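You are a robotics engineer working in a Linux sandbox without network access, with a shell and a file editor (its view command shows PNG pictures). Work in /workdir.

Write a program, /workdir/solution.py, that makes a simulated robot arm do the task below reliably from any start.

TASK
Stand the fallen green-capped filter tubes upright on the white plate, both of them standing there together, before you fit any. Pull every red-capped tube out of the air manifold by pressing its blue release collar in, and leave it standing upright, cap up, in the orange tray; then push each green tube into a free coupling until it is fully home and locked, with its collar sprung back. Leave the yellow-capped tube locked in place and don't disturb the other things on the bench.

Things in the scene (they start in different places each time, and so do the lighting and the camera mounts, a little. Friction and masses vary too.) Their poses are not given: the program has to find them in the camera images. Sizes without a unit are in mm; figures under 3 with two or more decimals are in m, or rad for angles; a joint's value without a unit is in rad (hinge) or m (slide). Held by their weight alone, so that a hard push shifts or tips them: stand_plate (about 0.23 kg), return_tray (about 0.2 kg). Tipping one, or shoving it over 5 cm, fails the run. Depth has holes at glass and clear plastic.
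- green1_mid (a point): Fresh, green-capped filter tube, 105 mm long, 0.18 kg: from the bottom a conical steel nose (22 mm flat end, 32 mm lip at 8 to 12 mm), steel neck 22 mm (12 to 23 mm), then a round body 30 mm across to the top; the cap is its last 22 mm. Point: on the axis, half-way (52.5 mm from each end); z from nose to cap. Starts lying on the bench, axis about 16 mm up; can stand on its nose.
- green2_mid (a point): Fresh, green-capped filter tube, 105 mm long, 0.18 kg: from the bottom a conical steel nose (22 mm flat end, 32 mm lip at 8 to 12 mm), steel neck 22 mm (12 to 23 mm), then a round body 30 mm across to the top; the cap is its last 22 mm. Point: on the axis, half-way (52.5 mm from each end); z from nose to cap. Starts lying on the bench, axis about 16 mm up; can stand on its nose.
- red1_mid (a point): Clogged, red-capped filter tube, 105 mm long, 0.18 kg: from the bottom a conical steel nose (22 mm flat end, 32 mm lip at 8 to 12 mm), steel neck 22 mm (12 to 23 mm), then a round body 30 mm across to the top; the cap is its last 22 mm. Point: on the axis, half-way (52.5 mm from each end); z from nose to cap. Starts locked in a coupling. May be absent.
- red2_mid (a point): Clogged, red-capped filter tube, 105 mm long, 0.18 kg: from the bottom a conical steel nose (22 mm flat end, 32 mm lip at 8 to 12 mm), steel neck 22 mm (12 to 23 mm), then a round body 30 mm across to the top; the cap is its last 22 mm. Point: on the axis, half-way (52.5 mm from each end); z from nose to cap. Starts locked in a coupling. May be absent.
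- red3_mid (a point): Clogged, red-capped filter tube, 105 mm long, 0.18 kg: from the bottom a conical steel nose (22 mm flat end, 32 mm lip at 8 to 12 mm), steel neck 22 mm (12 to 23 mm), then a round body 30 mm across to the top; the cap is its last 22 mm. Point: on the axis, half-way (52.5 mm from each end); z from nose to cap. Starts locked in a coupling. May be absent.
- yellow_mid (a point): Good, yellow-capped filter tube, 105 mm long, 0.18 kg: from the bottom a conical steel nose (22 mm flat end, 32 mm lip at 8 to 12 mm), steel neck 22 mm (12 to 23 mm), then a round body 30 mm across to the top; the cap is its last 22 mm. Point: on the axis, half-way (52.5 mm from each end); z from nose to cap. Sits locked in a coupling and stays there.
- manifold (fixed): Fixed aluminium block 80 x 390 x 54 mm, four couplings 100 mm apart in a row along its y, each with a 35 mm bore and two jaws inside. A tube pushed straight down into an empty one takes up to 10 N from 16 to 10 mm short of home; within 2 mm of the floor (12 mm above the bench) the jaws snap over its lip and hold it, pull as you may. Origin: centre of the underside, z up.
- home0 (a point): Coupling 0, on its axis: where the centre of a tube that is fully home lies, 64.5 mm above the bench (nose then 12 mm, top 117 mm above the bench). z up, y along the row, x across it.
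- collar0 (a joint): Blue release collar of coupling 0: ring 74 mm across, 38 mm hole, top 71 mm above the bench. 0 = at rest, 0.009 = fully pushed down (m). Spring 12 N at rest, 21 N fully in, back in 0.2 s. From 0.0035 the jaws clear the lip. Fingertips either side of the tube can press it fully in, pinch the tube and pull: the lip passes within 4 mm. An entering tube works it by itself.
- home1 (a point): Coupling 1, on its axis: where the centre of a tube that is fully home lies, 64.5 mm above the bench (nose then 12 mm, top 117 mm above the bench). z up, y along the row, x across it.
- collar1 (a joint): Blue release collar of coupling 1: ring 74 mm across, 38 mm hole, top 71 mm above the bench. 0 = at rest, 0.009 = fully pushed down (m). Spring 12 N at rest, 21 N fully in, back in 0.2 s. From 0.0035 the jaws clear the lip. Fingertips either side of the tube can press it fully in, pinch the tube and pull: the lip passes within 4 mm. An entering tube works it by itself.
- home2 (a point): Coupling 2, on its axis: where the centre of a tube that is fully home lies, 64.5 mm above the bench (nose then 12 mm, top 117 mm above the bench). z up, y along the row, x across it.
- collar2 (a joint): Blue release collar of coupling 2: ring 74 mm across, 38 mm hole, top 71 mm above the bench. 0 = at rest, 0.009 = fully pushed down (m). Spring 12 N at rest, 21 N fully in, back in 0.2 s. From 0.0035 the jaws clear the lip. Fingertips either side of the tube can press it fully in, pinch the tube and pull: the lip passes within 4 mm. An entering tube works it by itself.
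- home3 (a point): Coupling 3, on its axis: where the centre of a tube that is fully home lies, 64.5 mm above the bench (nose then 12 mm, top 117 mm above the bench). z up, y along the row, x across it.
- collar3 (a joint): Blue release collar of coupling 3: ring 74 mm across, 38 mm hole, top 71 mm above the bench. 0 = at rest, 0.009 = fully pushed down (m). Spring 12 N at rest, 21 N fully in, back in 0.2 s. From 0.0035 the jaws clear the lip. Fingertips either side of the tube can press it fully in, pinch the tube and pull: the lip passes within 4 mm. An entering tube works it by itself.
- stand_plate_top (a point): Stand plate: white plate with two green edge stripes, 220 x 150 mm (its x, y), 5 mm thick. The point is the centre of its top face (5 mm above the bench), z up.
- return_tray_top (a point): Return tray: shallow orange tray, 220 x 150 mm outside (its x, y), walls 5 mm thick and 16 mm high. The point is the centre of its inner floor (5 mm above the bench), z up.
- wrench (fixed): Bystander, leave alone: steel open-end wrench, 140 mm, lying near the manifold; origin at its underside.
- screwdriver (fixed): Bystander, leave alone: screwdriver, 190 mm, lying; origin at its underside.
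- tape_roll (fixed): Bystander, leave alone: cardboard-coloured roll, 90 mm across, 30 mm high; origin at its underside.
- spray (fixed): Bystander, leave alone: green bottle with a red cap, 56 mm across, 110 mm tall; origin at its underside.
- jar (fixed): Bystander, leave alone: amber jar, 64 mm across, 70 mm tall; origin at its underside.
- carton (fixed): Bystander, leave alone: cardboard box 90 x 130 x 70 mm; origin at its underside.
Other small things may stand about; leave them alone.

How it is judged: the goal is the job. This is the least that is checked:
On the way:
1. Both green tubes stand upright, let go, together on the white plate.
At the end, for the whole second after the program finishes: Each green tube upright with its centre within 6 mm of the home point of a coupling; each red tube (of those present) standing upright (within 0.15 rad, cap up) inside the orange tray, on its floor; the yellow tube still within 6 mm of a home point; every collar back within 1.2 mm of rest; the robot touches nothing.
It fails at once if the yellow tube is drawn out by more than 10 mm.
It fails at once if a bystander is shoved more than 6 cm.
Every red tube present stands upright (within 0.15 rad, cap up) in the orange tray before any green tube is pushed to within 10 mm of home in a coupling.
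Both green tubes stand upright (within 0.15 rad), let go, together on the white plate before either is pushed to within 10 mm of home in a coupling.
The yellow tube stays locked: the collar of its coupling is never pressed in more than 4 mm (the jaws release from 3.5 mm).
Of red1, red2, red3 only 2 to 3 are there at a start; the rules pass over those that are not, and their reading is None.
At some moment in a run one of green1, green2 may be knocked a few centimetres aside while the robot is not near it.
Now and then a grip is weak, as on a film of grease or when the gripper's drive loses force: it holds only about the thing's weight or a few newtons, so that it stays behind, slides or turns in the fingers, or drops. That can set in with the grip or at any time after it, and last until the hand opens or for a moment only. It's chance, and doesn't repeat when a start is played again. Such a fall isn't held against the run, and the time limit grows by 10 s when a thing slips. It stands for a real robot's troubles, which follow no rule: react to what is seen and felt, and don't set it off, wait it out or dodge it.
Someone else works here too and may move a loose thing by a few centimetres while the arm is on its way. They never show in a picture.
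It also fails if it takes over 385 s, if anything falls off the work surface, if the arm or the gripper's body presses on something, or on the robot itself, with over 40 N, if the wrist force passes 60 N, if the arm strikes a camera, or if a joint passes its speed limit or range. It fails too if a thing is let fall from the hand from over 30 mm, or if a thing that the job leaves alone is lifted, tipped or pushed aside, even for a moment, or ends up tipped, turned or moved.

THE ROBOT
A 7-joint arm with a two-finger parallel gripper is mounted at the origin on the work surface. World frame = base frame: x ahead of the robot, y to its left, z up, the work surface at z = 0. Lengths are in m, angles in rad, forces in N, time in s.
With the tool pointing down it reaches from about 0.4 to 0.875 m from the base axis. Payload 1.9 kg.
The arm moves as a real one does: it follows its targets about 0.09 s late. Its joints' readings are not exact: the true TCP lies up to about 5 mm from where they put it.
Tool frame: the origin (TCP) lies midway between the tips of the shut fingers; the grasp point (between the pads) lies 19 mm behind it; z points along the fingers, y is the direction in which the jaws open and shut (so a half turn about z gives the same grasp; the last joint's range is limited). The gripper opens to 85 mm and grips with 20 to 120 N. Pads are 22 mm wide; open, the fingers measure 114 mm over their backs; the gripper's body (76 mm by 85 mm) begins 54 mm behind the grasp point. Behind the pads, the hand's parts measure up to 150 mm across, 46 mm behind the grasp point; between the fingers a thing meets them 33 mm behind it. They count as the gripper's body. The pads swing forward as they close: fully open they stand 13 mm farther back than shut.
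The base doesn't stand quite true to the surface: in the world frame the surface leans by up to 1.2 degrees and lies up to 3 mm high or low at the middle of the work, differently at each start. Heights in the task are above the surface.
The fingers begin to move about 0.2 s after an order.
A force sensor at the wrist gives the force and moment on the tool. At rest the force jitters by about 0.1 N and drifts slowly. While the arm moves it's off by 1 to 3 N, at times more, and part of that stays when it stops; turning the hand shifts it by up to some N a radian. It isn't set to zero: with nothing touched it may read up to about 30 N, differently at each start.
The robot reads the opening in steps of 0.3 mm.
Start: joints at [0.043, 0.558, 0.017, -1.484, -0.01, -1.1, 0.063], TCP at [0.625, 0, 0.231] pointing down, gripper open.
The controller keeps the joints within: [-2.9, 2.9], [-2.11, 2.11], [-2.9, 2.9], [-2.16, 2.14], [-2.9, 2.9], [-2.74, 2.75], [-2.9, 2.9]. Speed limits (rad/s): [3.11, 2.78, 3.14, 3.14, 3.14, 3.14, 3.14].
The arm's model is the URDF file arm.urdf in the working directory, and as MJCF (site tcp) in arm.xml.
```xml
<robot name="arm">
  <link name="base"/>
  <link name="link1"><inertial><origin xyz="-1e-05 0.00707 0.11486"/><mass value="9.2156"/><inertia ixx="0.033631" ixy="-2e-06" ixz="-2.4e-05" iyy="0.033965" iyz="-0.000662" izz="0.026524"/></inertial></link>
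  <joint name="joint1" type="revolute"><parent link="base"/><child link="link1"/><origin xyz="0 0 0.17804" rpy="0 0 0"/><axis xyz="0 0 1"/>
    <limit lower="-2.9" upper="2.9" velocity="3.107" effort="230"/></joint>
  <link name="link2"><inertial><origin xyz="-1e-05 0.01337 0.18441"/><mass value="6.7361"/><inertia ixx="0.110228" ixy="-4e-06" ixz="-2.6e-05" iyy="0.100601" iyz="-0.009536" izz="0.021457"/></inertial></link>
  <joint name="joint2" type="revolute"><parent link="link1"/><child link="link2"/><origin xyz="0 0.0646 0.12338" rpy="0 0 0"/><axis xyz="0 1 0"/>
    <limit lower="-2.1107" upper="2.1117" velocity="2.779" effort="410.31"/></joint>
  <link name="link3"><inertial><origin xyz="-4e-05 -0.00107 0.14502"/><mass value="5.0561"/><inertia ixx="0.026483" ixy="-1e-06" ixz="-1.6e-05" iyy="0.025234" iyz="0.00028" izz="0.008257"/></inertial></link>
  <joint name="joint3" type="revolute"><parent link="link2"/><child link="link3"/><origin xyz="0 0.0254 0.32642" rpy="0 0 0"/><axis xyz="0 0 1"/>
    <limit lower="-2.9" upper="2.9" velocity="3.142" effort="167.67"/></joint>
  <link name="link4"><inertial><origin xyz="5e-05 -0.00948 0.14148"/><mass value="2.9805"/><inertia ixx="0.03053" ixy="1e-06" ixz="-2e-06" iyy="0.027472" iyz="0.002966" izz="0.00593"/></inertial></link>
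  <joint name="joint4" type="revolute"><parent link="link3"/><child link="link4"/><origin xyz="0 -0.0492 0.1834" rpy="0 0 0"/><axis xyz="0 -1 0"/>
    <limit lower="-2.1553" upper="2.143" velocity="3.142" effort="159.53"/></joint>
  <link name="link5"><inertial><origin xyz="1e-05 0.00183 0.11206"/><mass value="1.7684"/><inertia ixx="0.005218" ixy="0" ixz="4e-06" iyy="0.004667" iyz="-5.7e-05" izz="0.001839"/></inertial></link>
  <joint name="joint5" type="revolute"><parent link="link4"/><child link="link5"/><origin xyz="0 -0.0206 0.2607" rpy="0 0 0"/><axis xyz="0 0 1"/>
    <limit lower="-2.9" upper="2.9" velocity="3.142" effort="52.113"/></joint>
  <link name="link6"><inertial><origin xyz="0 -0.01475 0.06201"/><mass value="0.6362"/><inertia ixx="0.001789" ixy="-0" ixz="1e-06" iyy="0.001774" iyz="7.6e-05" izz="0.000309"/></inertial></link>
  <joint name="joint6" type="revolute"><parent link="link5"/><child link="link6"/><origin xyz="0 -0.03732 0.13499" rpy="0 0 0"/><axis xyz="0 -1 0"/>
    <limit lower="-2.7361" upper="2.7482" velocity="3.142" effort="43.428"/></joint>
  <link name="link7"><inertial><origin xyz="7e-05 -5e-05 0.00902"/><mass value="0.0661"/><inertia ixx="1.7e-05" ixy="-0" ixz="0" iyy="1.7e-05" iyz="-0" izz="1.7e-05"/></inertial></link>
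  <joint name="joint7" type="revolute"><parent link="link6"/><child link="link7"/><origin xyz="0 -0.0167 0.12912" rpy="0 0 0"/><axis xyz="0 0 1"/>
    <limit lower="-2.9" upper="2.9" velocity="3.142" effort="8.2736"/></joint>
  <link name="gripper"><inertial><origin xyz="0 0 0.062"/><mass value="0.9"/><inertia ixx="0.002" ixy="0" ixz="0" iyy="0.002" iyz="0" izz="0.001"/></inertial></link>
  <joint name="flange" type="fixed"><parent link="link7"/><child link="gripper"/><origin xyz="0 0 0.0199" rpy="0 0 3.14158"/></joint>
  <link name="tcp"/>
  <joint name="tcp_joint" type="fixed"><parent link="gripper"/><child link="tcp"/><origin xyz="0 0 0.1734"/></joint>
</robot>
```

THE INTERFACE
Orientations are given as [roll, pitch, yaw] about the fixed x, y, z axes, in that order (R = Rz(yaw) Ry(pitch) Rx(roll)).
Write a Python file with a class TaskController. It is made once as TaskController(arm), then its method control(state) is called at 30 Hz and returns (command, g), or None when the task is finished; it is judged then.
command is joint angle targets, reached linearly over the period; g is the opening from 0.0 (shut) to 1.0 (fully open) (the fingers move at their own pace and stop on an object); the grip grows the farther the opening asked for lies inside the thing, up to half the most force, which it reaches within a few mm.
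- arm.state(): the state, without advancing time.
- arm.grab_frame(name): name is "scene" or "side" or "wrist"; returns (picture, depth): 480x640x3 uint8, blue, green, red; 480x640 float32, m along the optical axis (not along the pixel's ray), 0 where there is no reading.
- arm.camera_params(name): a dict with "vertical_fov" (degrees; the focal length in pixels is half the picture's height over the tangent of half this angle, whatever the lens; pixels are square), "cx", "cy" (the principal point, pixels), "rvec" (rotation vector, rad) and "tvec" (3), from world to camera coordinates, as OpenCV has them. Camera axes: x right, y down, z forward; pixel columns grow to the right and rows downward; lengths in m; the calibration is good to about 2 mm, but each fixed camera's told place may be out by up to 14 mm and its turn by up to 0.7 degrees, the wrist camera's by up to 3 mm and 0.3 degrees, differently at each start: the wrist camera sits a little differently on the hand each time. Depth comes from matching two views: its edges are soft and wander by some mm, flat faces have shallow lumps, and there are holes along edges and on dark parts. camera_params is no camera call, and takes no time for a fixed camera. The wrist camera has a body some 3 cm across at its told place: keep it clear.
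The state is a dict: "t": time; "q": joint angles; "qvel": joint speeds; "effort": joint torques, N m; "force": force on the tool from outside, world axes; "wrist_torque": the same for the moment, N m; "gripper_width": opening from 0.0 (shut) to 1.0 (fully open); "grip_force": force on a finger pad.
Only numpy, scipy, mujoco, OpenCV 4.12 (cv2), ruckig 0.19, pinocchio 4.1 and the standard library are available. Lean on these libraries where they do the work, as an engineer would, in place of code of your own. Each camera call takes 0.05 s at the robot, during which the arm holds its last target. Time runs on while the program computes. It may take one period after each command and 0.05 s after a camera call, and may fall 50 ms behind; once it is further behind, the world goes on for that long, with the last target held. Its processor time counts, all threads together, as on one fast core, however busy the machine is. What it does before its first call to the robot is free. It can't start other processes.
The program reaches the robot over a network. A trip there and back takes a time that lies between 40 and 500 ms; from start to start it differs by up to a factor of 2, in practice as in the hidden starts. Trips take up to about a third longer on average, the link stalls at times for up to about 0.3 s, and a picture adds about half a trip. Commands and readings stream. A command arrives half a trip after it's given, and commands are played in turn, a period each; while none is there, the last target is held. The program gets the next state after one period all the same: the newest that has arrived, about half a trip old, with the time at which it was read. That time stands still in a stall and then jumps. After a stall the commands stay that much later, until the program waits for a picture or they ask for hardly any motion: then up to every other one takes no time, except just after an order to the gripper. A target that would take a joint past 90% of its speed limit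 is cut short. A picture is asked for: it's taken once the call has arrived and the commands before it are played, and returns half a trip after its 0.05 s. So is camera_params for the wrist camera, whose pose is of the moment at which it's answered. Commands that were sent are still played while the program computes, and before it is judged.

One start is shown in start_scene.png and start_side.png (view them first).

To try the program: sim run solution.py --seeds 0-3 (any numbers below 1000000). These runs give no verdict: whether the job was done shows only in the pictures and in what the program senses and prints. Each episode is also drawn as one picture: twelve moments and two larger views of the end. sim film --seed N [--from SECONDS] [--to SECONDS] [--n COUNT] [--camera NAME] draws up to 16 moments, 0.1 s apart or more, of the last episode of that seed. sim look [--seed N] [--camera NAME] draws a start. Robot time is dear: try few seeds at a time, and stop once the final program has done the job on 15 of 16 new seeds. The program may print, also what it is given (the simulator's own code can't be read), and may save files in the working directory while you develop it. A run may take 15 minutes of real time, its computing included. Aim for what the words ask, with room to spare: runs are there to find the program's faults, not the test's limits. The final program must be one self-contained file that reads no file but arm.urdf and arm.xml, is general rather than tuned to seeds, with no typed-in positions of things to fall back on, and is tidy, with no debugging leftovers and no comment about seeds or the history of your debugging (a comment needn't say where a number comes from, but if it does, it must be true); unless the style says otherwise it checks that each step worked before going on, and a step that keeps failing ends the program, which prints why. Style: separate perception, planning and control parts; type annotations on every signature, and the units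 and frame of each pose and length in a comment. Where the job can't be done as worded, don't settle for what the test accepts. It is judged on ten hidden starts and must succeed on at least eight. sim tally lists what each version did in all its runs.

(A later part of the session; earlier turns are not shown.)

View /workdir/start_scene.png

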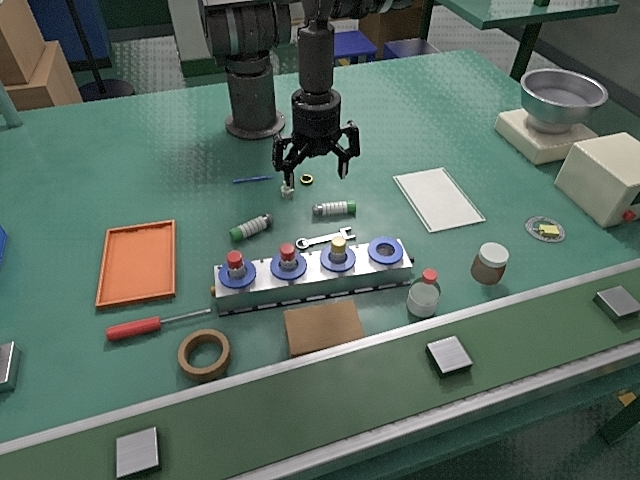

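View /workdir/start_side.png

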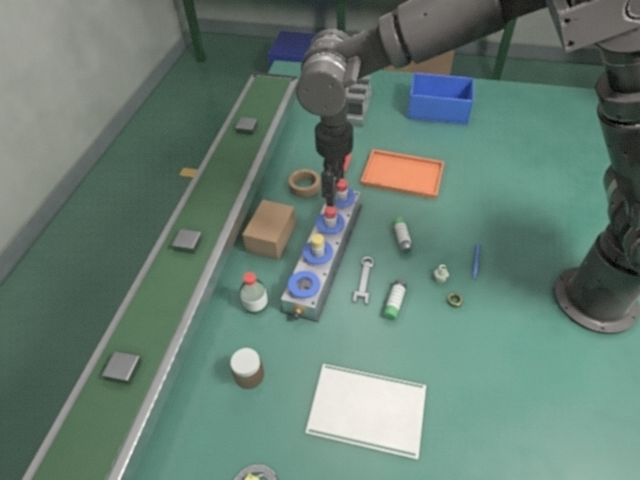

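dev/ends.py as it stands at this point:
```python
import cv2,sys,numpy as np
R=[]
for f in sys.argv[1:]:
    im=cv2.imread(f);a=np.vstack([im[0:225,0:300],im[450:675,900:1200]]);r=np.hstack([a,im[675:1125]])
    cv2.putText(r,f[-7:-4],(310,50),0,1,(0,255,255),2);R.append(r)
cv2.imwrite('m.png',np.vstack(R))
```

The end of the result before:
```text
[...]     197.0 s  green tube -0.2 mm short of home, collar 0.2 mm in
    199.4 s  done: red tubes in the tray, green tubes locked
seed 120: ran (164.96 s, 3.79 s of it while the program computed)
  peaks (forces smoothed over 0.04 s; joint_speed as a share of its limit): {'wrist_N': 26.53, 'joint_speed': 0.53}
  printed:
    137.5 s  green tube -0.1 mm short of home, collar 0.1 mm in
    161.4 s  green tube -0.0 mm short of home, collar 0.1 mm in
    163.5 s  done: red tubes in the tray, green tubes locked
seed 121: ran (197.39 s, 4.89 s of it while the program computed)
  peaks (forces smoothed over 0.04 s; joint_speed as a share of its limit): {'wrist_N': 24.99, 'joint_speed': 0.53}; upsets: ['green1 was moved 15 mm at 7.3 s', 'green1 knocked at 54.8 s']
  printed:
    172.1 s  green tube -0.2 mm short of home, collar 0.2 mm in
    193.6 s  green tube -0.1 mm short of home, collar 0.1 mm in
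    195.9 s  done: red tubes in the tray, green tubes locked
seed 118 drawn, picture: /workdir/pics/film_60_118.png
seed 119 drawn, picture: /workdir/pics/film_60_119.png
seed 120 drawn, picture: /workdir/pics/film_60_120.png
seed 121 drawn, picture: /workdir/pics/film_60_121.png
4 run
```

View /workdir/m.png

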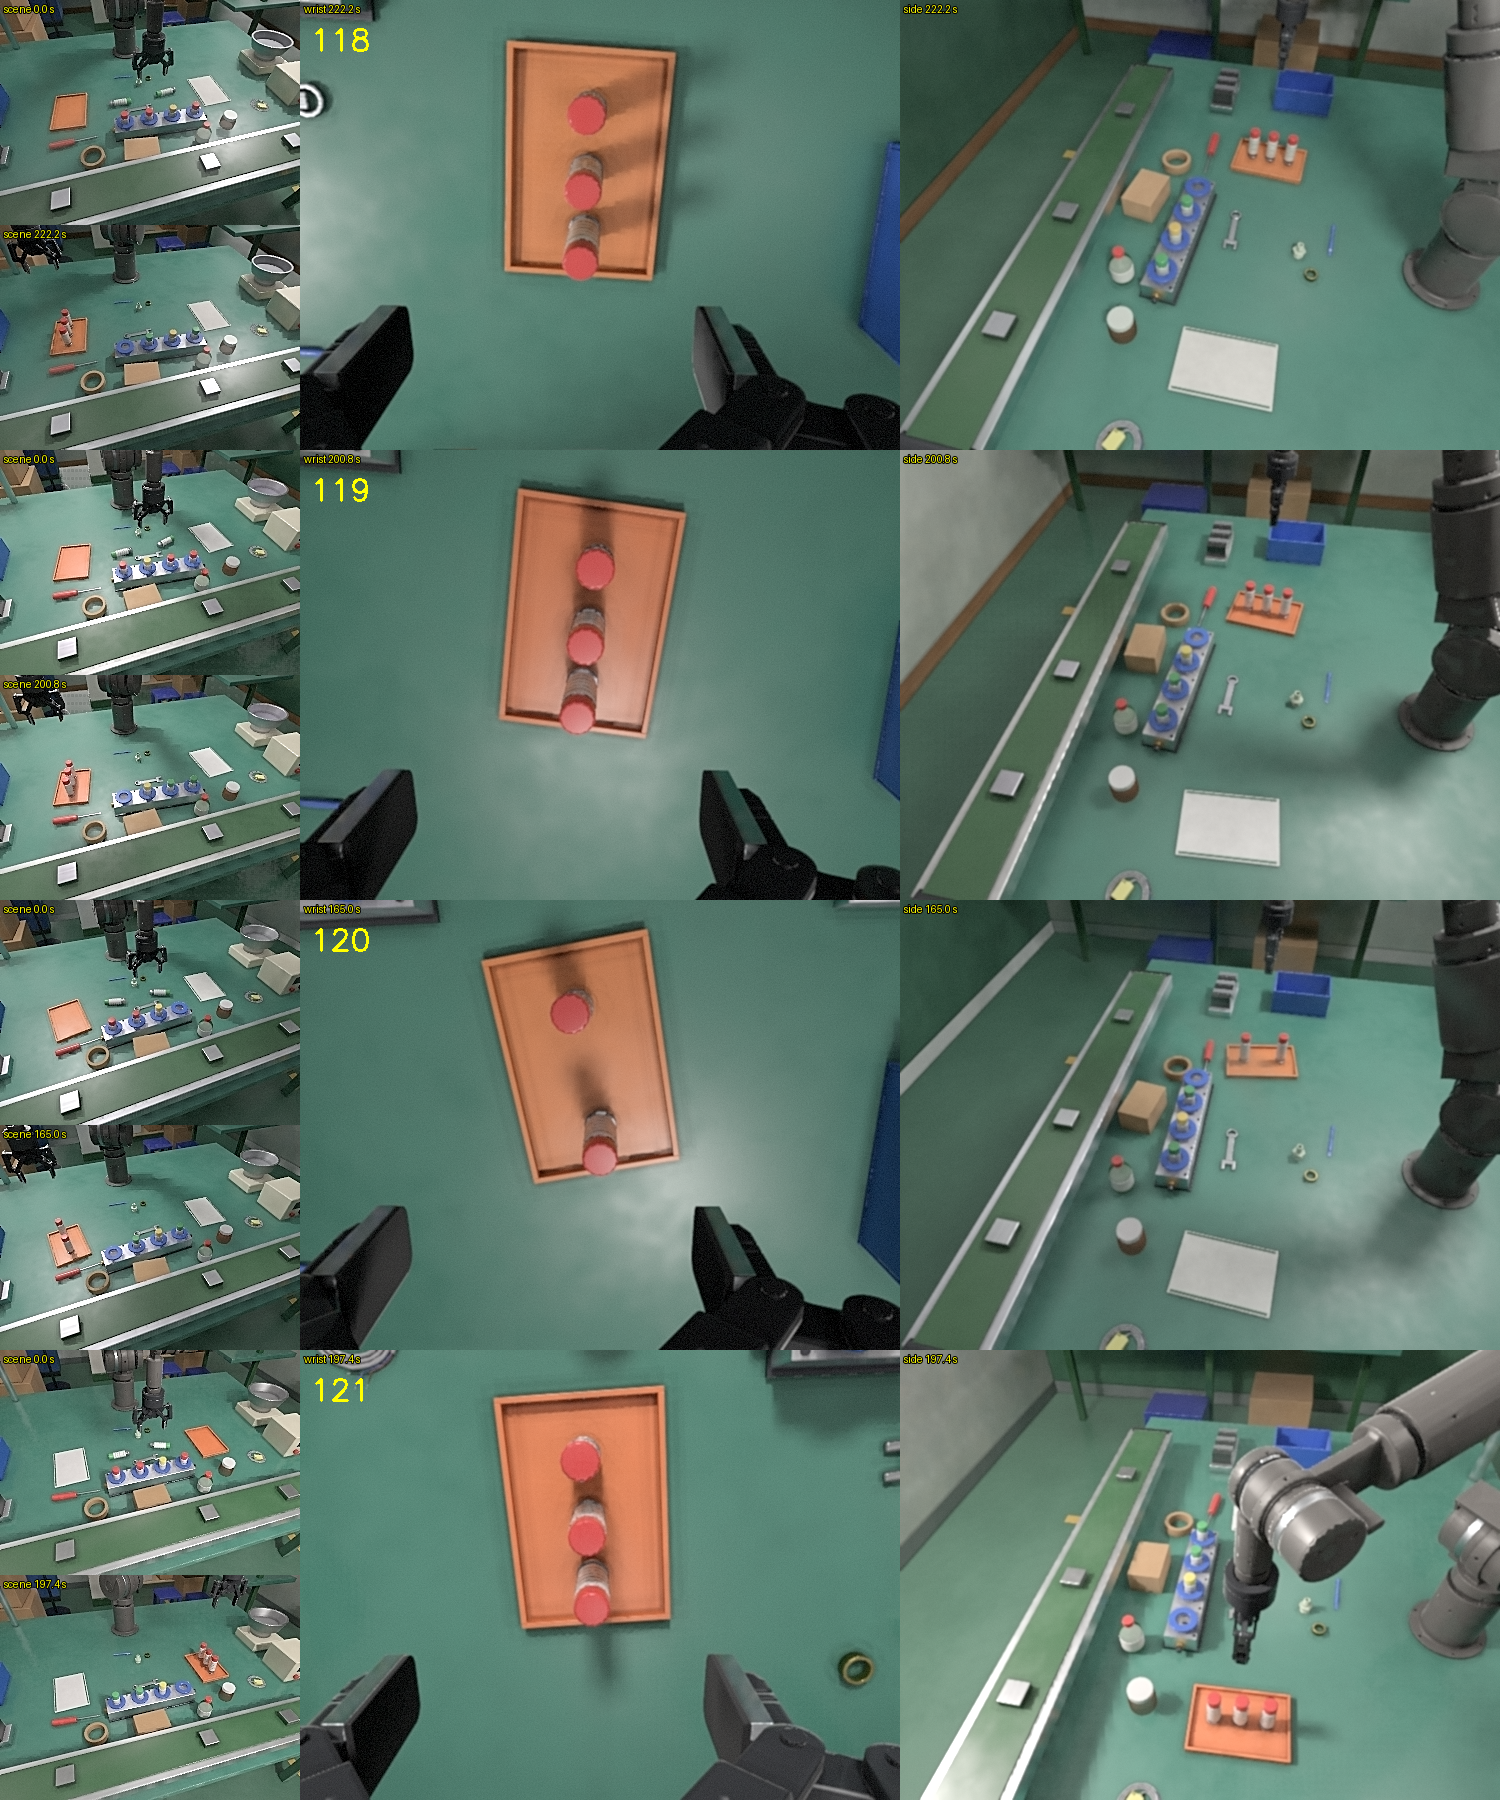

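```bash
cd /workdir && sim run solution.py --seeds 122-125 2>&1 | tee data/final_122.txt | grep -v "tubes stand on\|couplings hold"; python3 dev/ends.py $(grep -o '/workdir/pics/[^ ]*png' data/final_122.txt)
```

View /workdir/m.png

```text
seed 122: ran (175.67 s, 4.22 s of it while the program computed)
  peaks (forces smoothed over 0.04 s; joint_speed as a share of its limit): {'wrist_N': 26.39, 'joint_speed': 0.53}; upsets: ['green1 was moved 25 mm at 4.6 s', 'green2 knocked at 42.4 s']
  printed:
    149.0 s  green tube -0.1 mm short of home, collar 0.2 mm in
    172.2 s  green tube -0.0 mm short of home, collar 0.1 mm in
    174.2 s  done: red tubes in the tray, green tubes locked
seed 123: ran (285.35 s, 6.54 s of it while the program computed)
  peaks (forces smoothed over 0.04 s; joint_speed as a share of its limit): {'wrist_N': 30.0, 'joint_speed': 0.53}; upsets: ['green1 was moved 18 mm at 2.3 s', 'green2 knocked at 51.9 s']
  printed:
    169.3 s  trouble: no place for the green tube
    194.2 s  trouble: no place for the green tube
    211.0 s  trouble: a straight move is out of reach
    256.9 s  green tube 0.4 mm short of home, collar -0.4 mm in
    281.4 s  green tube 0.6 mm short of home, collar -0.2 mm in
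    283.9 s  done: red tubes in the tray, green tubes locked
seed 124: ran (203.52 s, 4.79 s of it while the program computed)
  peaks (forces smoothed over 0.04 s; joint_speed as a share of its limit): {'wrist_N': 30.57, 'joint_speed': 0.53}; upsets: ['green2 knocked at 24.0 s']
  printed:
    175.9 s  green tube -0.2 mm short of home, collar 0.3 mm in
    199.7 s  green tube -0.3 mm short of home, collar 0.1 mm in
    202.0 s  done: red tubes in the tray, green tubes locked
seed 125: ran (167.18 s, 3.83 s of it while the program computed)
  peaks (forces smoothed over 0.04 s; joint_speed as a share of its limit): {'wrist_N': 28.27, 'joint_speed': 0.53}; upsets: ['green1 was moved 32 mm at 7.8 s']
  printed:
    140.4 s  green tube -0.5 mm short of home, collar 0.5 mm in
    163.2 s  green tube -0.6 mm short of home, collar 0.3 mm in
    165.7 s  done: red tubes in the tray, green tubes locked
seed 122 drawn, picture: /workdir/pics/film_64_122.png
seed 123 drawn, picture: /workdir/pics/film_64_123.png
seed 124 drawn, picture: /workdir/pics/film_64_124.png
seed 125 drawn, picture: /workdir/pics/film_64_125.png
4 run
```

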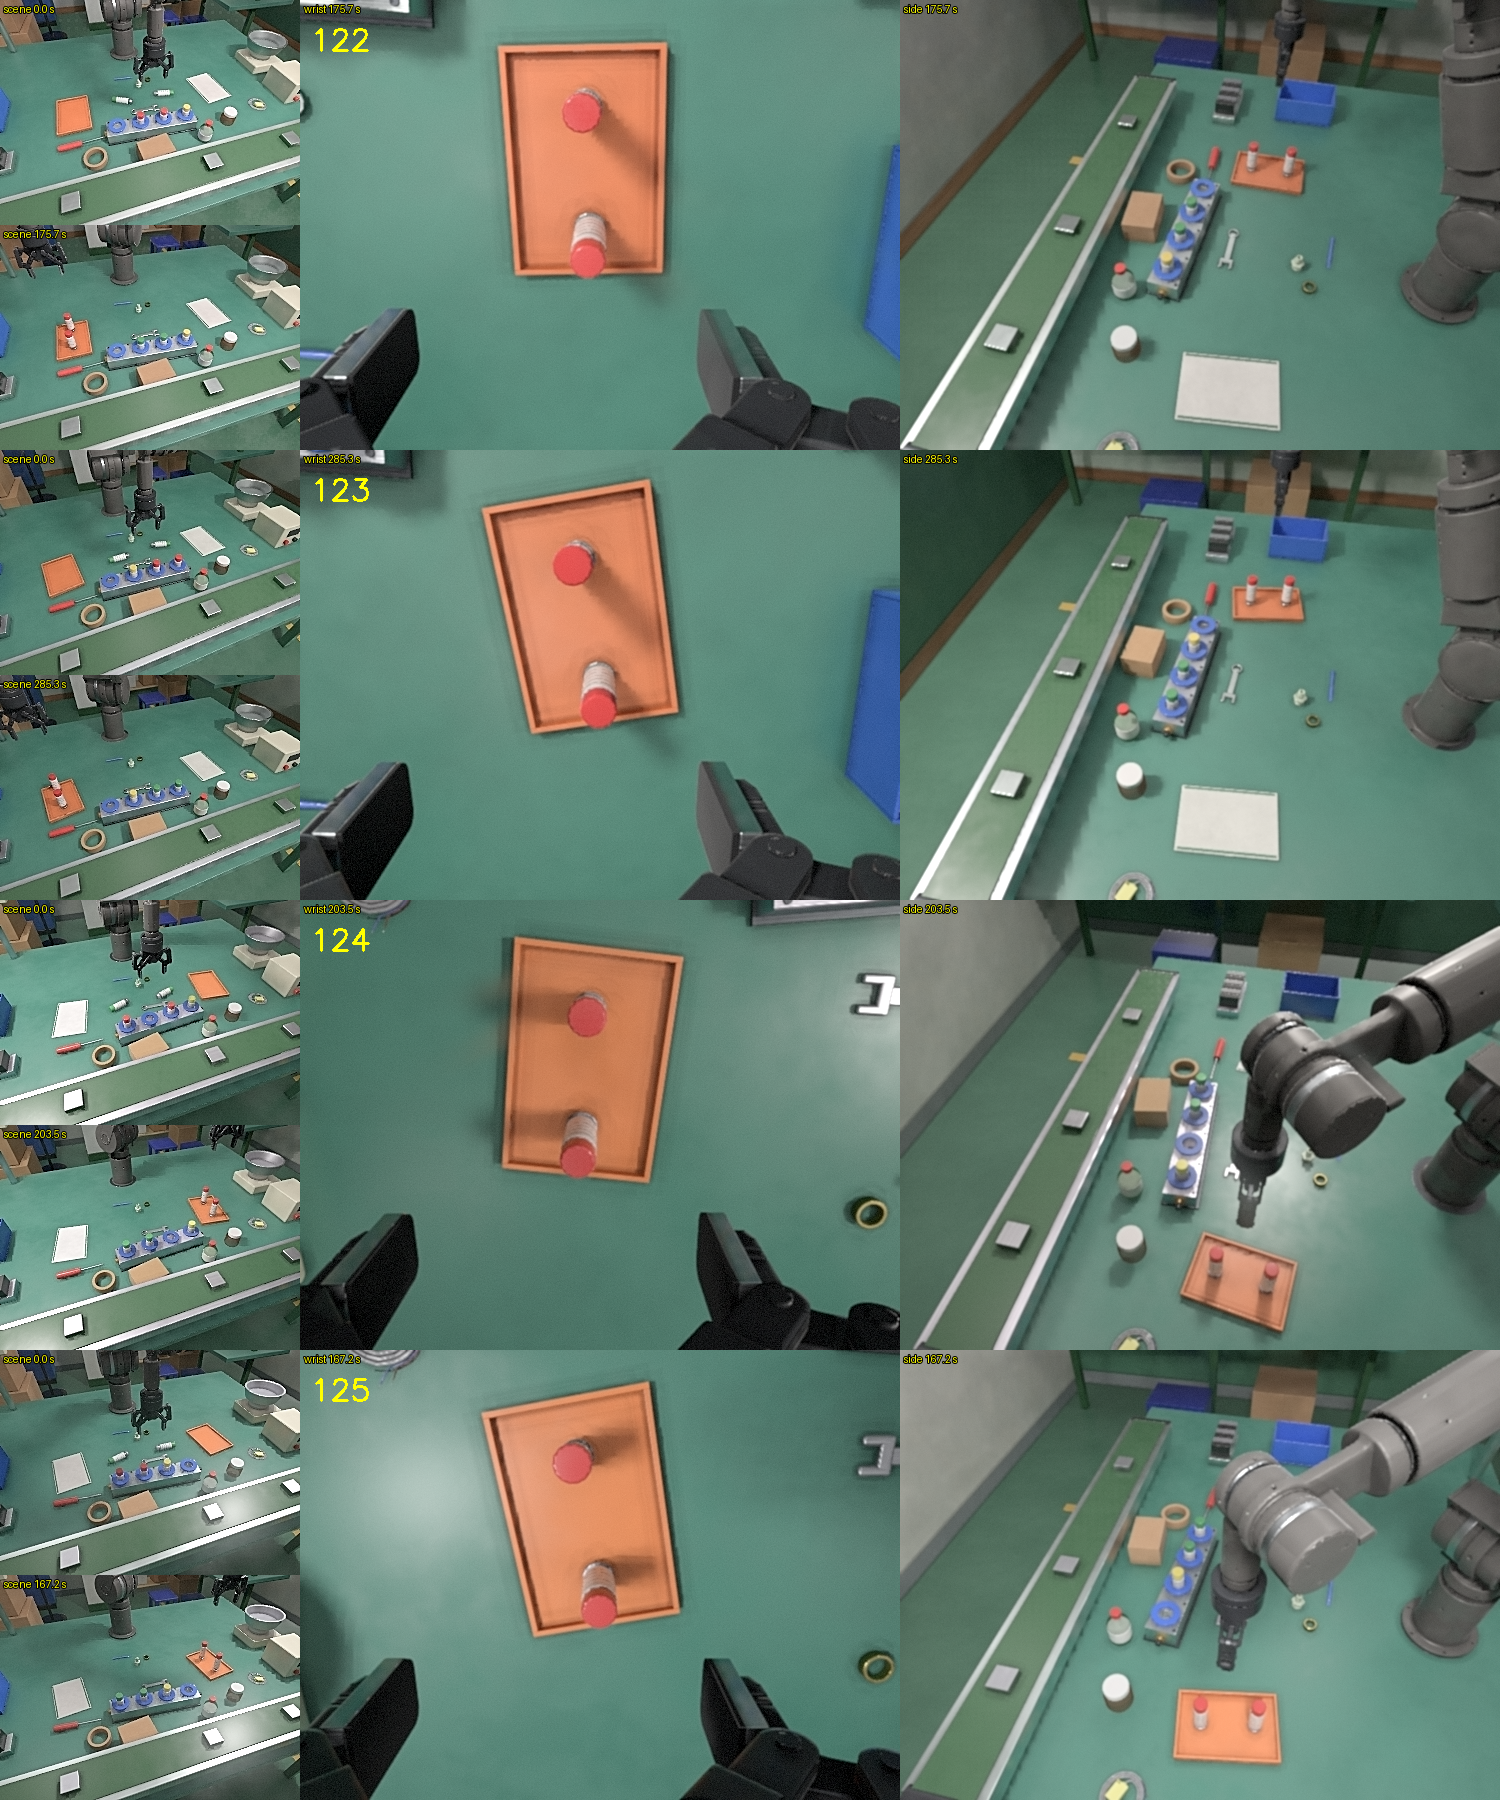

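```bash
cd /workdir && sed -n '/^seed 123: ran/,/done/p' data/final_122.txt; sim tally | tail -3; sim film --seed 123 --from 156 --to 230 --n 16 --camera side
```

```text
seed 123: ran (285.35 s, 6.54 s of it while the program computed)
  peaks (forces smoothed over 0.04 s; joint_speed as a share of its limit): {'wrist_N': 30.0, 'joint_speed': 0.53}; upsets: ['green1 was moved 18 mm at 2.3 s', 'green2 knocked at 51.9 s']
  printed:
      3.8 s  0 of 2 green tubes stand on the plate
     21.8 s  1 of 2 green tubes stand on the plate
     44.4 s  2 of 2 green tubes stand on the plate
     46.6 s  the couplings hold [None, 'yellow', 'red', 'red']
     61.8 s  0 of 2 red tubes stand on the tray
     88.9 s  1 of 2 red tubes stand on the tray
    117.9 s  2 of 2 red tubes stand on the tray
    121.1 s  0 of 2 green tubes stand on the plate
    142.0 s  0 of 2 green tubes stand on the plate
    159.4 s  1 of 2 green tubes stand on the plate
    169.3 s  trouble: no place for the green tube
    180.3 s  1 of 2 green tubes stand on the plate
    194.2 s  trouble: no place for the green tube
    203.8 s  1 of 2 green tubes stand on the plate
    211.0 s  trouble: a straight move is out of reach
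    216.1 s  1 of 2 green tubes stand on the plate
    235.3 s  2 of 2 green tubes stand on the plate
    256.9 s  green tube 0.4 mm short of home, collar -0.4 mm in
    258.9 s  1 of 1 green tubes stand on the plate
    281.4 s  green tube 0.6 mm short of home, collar -0.2 mm in
    283.9 s  2 of 2 red tubes stand on the tray
    283.9 s  done: red tubes in the tray, green tubes locked
version 18, solution.py: 4 runs, on seeds 106,111-113; peak wrist force 32 N, highest fall 20 mm, largest shift of a thing to be left alone 0 mm
version 19, solution.py: 4 runs, on seeds 114-117; peak wrist force 29 N, highest fall 18 mm, largest shift of a thing to be left alone 0 mm
version 20, solution.py as it stands: 8 runs, on seeds 118-125; peak wrist force 31 N, highest fall 18 mm, largest shift of a thing to be left alone 0 mm
picture: /workdir/pics/part_12_123.png
```

View /workdir/pics/part_12_123.png

```bash
cd /workdir && sim tally | tail -13
```

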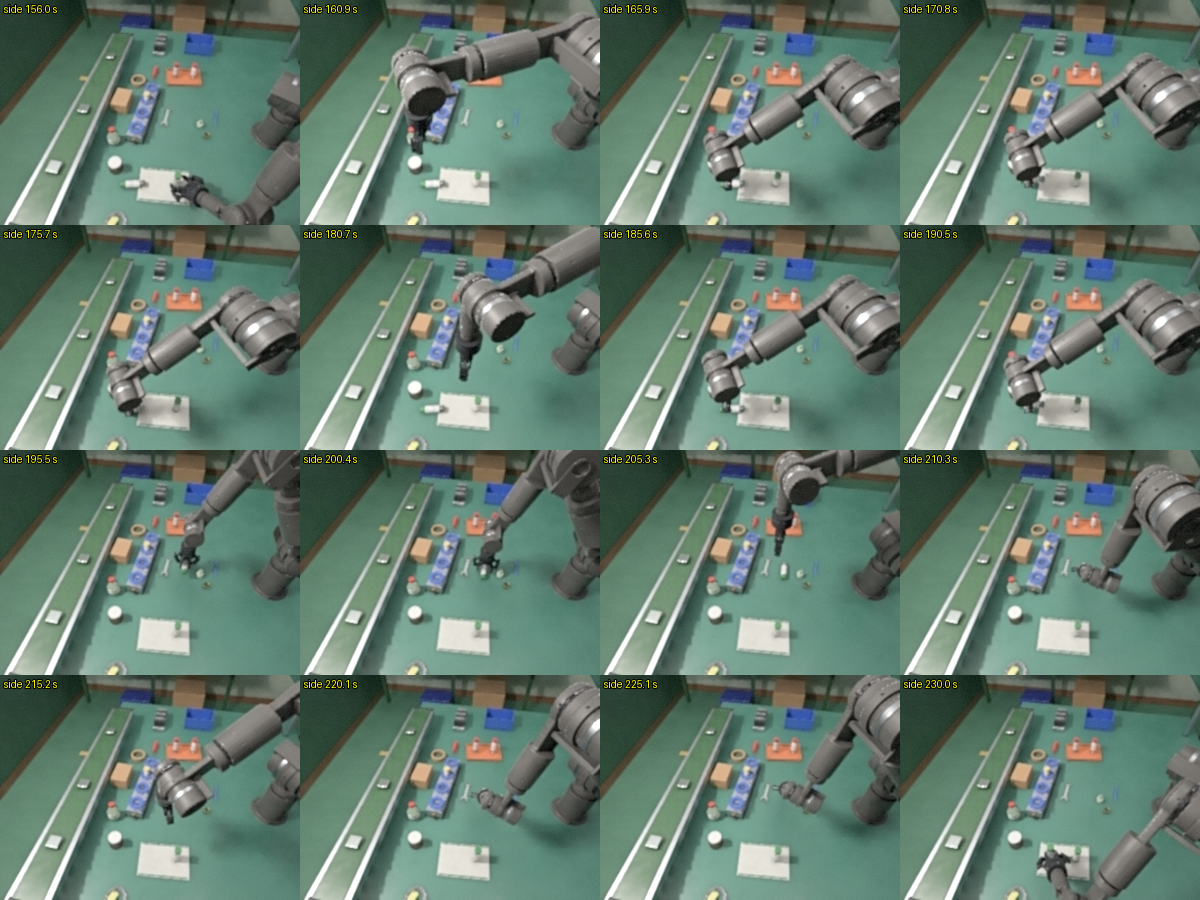

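```text
versions 1-8: 25 runs
version 9, dev/sol_inj.py: 2 runs, on seeds 22-23; peak wrist force 28 N, highest fall 0 mm, largest shift of a thing to be left alone 1 mm
version 10, dev/sol_inj.py: 2 runs, on seeds 24-25; peak wrist force 44 N, highest fall 34 mm, largest shift of a thing to be left alone 0 mm
version 11, solution.py: 4 runs, on seeds 100-103; peak wrist force 28 N, highest fall 13 mm, largest shift of a thing to be left alone 0 mm
version 12, dev/sol_dbg.py: 2 runs, on seeds 100,102; peak wrist force 18 N, highest fall 0 mm, largest shift of a thing to be left alone 0 mm
version 13, dev/sol_dbg.py: 2 runs, on seeds 100,102; peak wrist force 28 N, highest fall 0 mm, largest shift of a thing to be left alone 0 mm
version 14, solution.py: 4 runs, on seeds 104-107; peak wrist force 28 N, highest fall 19 mm, largest shift of a thing to be left alone 0 mm
version 15, dev/sol_short.py: 2 runs, on seeds 104,106; peak wrist force 26 N, highest fall 19 mm, largest shift of a thing to be left alone 0 mm
version 16, solution.py: 4 runs, on seeds 106,108-110; peak wrist force 28 N, highest fall 20 mm, largest shift of a thing to be left alone 0 mm
version 17, dev/sol_short.py: 1 runs, on seeds 106; peak wrist force 27 N, highest fall 20 mm, largest shift of a thing to be left alone 0 mm
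version 18, solution.py: 4 runs, on seeds 106,111-113; peak wrist force 32 N, highest fall 20 mm, largest shift of a thing to be left alone 0 mm
version 19, solution.py: 4 runs, on seeds 114-117; peak wrist force 29 N, highest fall 18 mm, largest shift of a thing to be left alone 0 mm
version 20, solution.py as it stands: 8 runs, on seeds 118-125; peak wrist force 31 N, highest fall 18 mm, largest shift of a thing to be left alone 0 mm
```

```bash
cd /workdir && head -24 o.txt; python3 - <<'E'
from dev.tools import *
for d in ('data/r229486352_14405','data/r228988896_30184'):
    L=log(d);f0=L[0]['force']
    for tag,g in itertools.groupby(L,key=lambda l:l['tag']):
        G=list(g)
        if tag.endswith('let_go/move_fingers/wait') and G[0]['t']<110:
            f=views(d,0,G[0]['t'])[-1];v=load(f);h=find_held_tube(v,Tube(**v.r['held']));T=Kinematics().tool_pose(G[0]['q']);w=h.carried_by(T)
            print(round(G[0]['t'],1),'nose',(v.bench.height(w.nose)*1e3).round(1),'top',(v.bench.height(w.top)*1e3).round(1),h.centre,h.axis,w.centre)
E
```

```text
seed 106: ran (190.31 s, 4.33 s of it while the program computed)
  peaks (forces smoothed over 0.04 s; joint_speed as a share of its limit): {'wrist_N': 27.33, 'joint_speed': 0.53}; upsets: ['green1 knocked at 44.3 s']
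  printed:
    DIR data/r229486352_14405
      3.5 s  0 of 2 green tubes stand on the plate
          18.3 contact at 7.4 grip 13
     22.2 s  1 of 2 green tubes stand on the plate
          41.3 contact at 7.0 grip 13
     45.1 s  1 of 2 green tubes stand on the plate
          60.4 contact at 1.3 grip 15
     64.6 s  1 of 2 green tubes stand on the plate
     71.6 s  trouble: the green tube slipped out of the hand
     74.3 s  the couplings hold ['red', 'yellow', 'red', None]
     89.7 s  1 of 2 green tubes stand on the plate
          103.9 contact at 0.8 grip 15
    107.7 s  2 of 2 green tubes stand on the plate
    110.8 s  0 of 2 red tubes stand on the tray
          132.9 contact at 2.3 grip 23
    136.3 s  1 of 2 red tubes stand on the tray
          159.2 contact at 0.1 grip 23
    162.7 s  2 of 2 red tubes stand on the tray
    165.7 s  2 of 2 green tubes stand on the plate
          183.3 contact at 57.9 grip 23
    188.0 s  1 of 2 green tubes stand on the plate
18.3 nose 2.6 top 107.6 [-0.0146  0.      0.0125] [ 0.6388 -0.     -0.7694] [0.5488 0.3813 0.0613]
41.3 nose 4.7 top 109.7 [ 0.0005 -0.     -0.0052] [-0.7665  0.     -0.6422] [0.4331 0.3708 0.0601]
60.4 nose 14.5 top 14.9 [ 0.0002 -0.     -0.0117] [ 1.     -0.     -0.0027] [0.4576 0.142  0.0162]
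103.9 nose 5.6 top 110.6 [ 0.0002  0.     -0.0075] [-0.865  -0.     -0.5017] [0.5471 0.379  0.0608]
17.8 nose 5.4 top 110.4 [-0.0007 -0.     -0.0075] [-0.763  -0.     -0.6464] [0.5485 0.3635 0.0625]
40.0 nose 4.2 top 109.2 [ 0.0022 -0.     -0.0044] [-0.7646  0.     -0.6445] [0.4336 0.3763 0.0634]
60.9 nose 15.1 top 15.7 [ 0.0042 -0.     -0.0139] [-1.     -0.     -0.0067] [ 0.4501 -0.0009  0.0173]
```

```bash
cd /workdir && for T in 42.8 48; do (cat solution.py; printf '\n_D=TaskController\nclass TaskController(_D):\n    def control(s,st):\n        return None if st["t"]>%s else super().control(st)\n' $T) > dev/cut_$T.py; sim run dev/cut_$T.py --seeds 106 | head -2; done; sim tally | tail -3
```

```text
seed 106: ran (44.32 s, 0.89 s of it while the program computed)
  peaks (forces smoothed over 0.04 s; joint_speed as a share of its limit): {'wrist_N': 17.18, 'joint_speed': 0.53}
seed 106: ran (49.53 s, 1.23 s of it while the program computed)
  peaks (forces smoothed over 0.04 s; joint_speed as a share of its limit): {'wrist_N': 18.03, 'joint_speed': 0.53}; upsets: ['green1 knocked at 44.3 s']
version 20, solution.py as it stands: 8 runs, on seeds 118-125; peak wrist force 31 N, highest fall 18 mm, largest shift of a thing to be left alone 0 mm
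version 21, dev/cut_42.8.py: 1 runs, on seeds 106; peak wrist force 17 N, highest fall 0 mm, largest shift of a thing to be left alone 0 mm
version 22, dev/cut_48.py: 1 runs, on seeds 106; peak wrist force 18 N, highest fall 20 mm, largest shift of a thing to be left alone 0 mm
```

```bash
cd /workdir && md5sum solution.py; sim run solution.py --seeds 126-129 2>&1 | tee data/final_126.txt | grep -v "tubes stand on\|couplings hold"; python3 dev/ends.py $(grep -o '/workdir/pics/[^ ]*png' data/final_126.txt)
```

View /workdir/m.png

```text
d93de7c0f10a4c71817e6183641aa70b  solution.py
seed 126: ran (227.7 s, 5.17 s of it while the program computed)
  peaks (forces smoothed over 0.04 s; joint_speed as a share of its limit): {'wrist_N': 29.01, 'joint_speed': 0.53}; upsets: ['green1 was moved 18 mm at 4.7 s', 'green1 knocked at 22.1 s']
  printed:
    201.5 s  green tube -0.2 mm short of home, collar 0.1 mm in
    223.7 s  green tube -0.3 mm short of home, collar 0.3 mm in
    226.2 s  done: red tubes in the tray, green tubes locked
seed 127: ran (266.31 s, 5.03 s of it while the program computed)
  peaks (forces smoothed over 0.04 s; joint_speed as a share of its limit): {'wrist_N': 29.03, 'joint_speed': 0.53}; upsets: ['green2 knocked at 27.8 s']
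  printed:
    236.7 s  green tube -0.4 mm short of home, collar 0.3 mm in
    262.2 s  green tube -0.3 mm short of home, collar 0.2 mm in
    264.8 s  done: red tubes in the tray, green tubes locked
seed 128: ran (171.58 s, 3.91 s of it while the program computed)
  peaks (forces smoothed over 0.04 s; joint_speed as a share of its limit): {'wrist_N': 27.51, 'joint_speed': 0.53}
  printed:
    143.8 s  green tube -0.3 mm short of home, collar 0.3 mm in
    167.6 s  green tube -0.4 mm short of home, collar 0.2 mm in
    170.1 s  done: red tubes in the tray, green tubes locked
seed 129: ran (124.12 s, 3.88 s of it while the program computed)
  peaks (forces smoothed over 0.04 s; joint_speed as a share of its limit): {'wrist_N': 23.83, 'joint_speed': 0.53}; upsets: ['green2 knocked at 66.4 s']
  printed:
     67.1 s  trouble: no room to grasp the green tube
     85.0 s  trouble: no free route
     93.4 s  trouble: no free route
    111.9 s  trouble: no free route
    122.6 s  giving up: the green tubes keep failing to stand
seed 126 drawn, picture: /workdir/pics/film_70_126.png
seed 127 drawn, picture: /workdir/pics/film_70_127.png
seed 128 drawn, picture: /workdir/pics/film_70_128.png
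seed 129 drawn, picture: /workdir/pics/film_70_129.png
4 run
```

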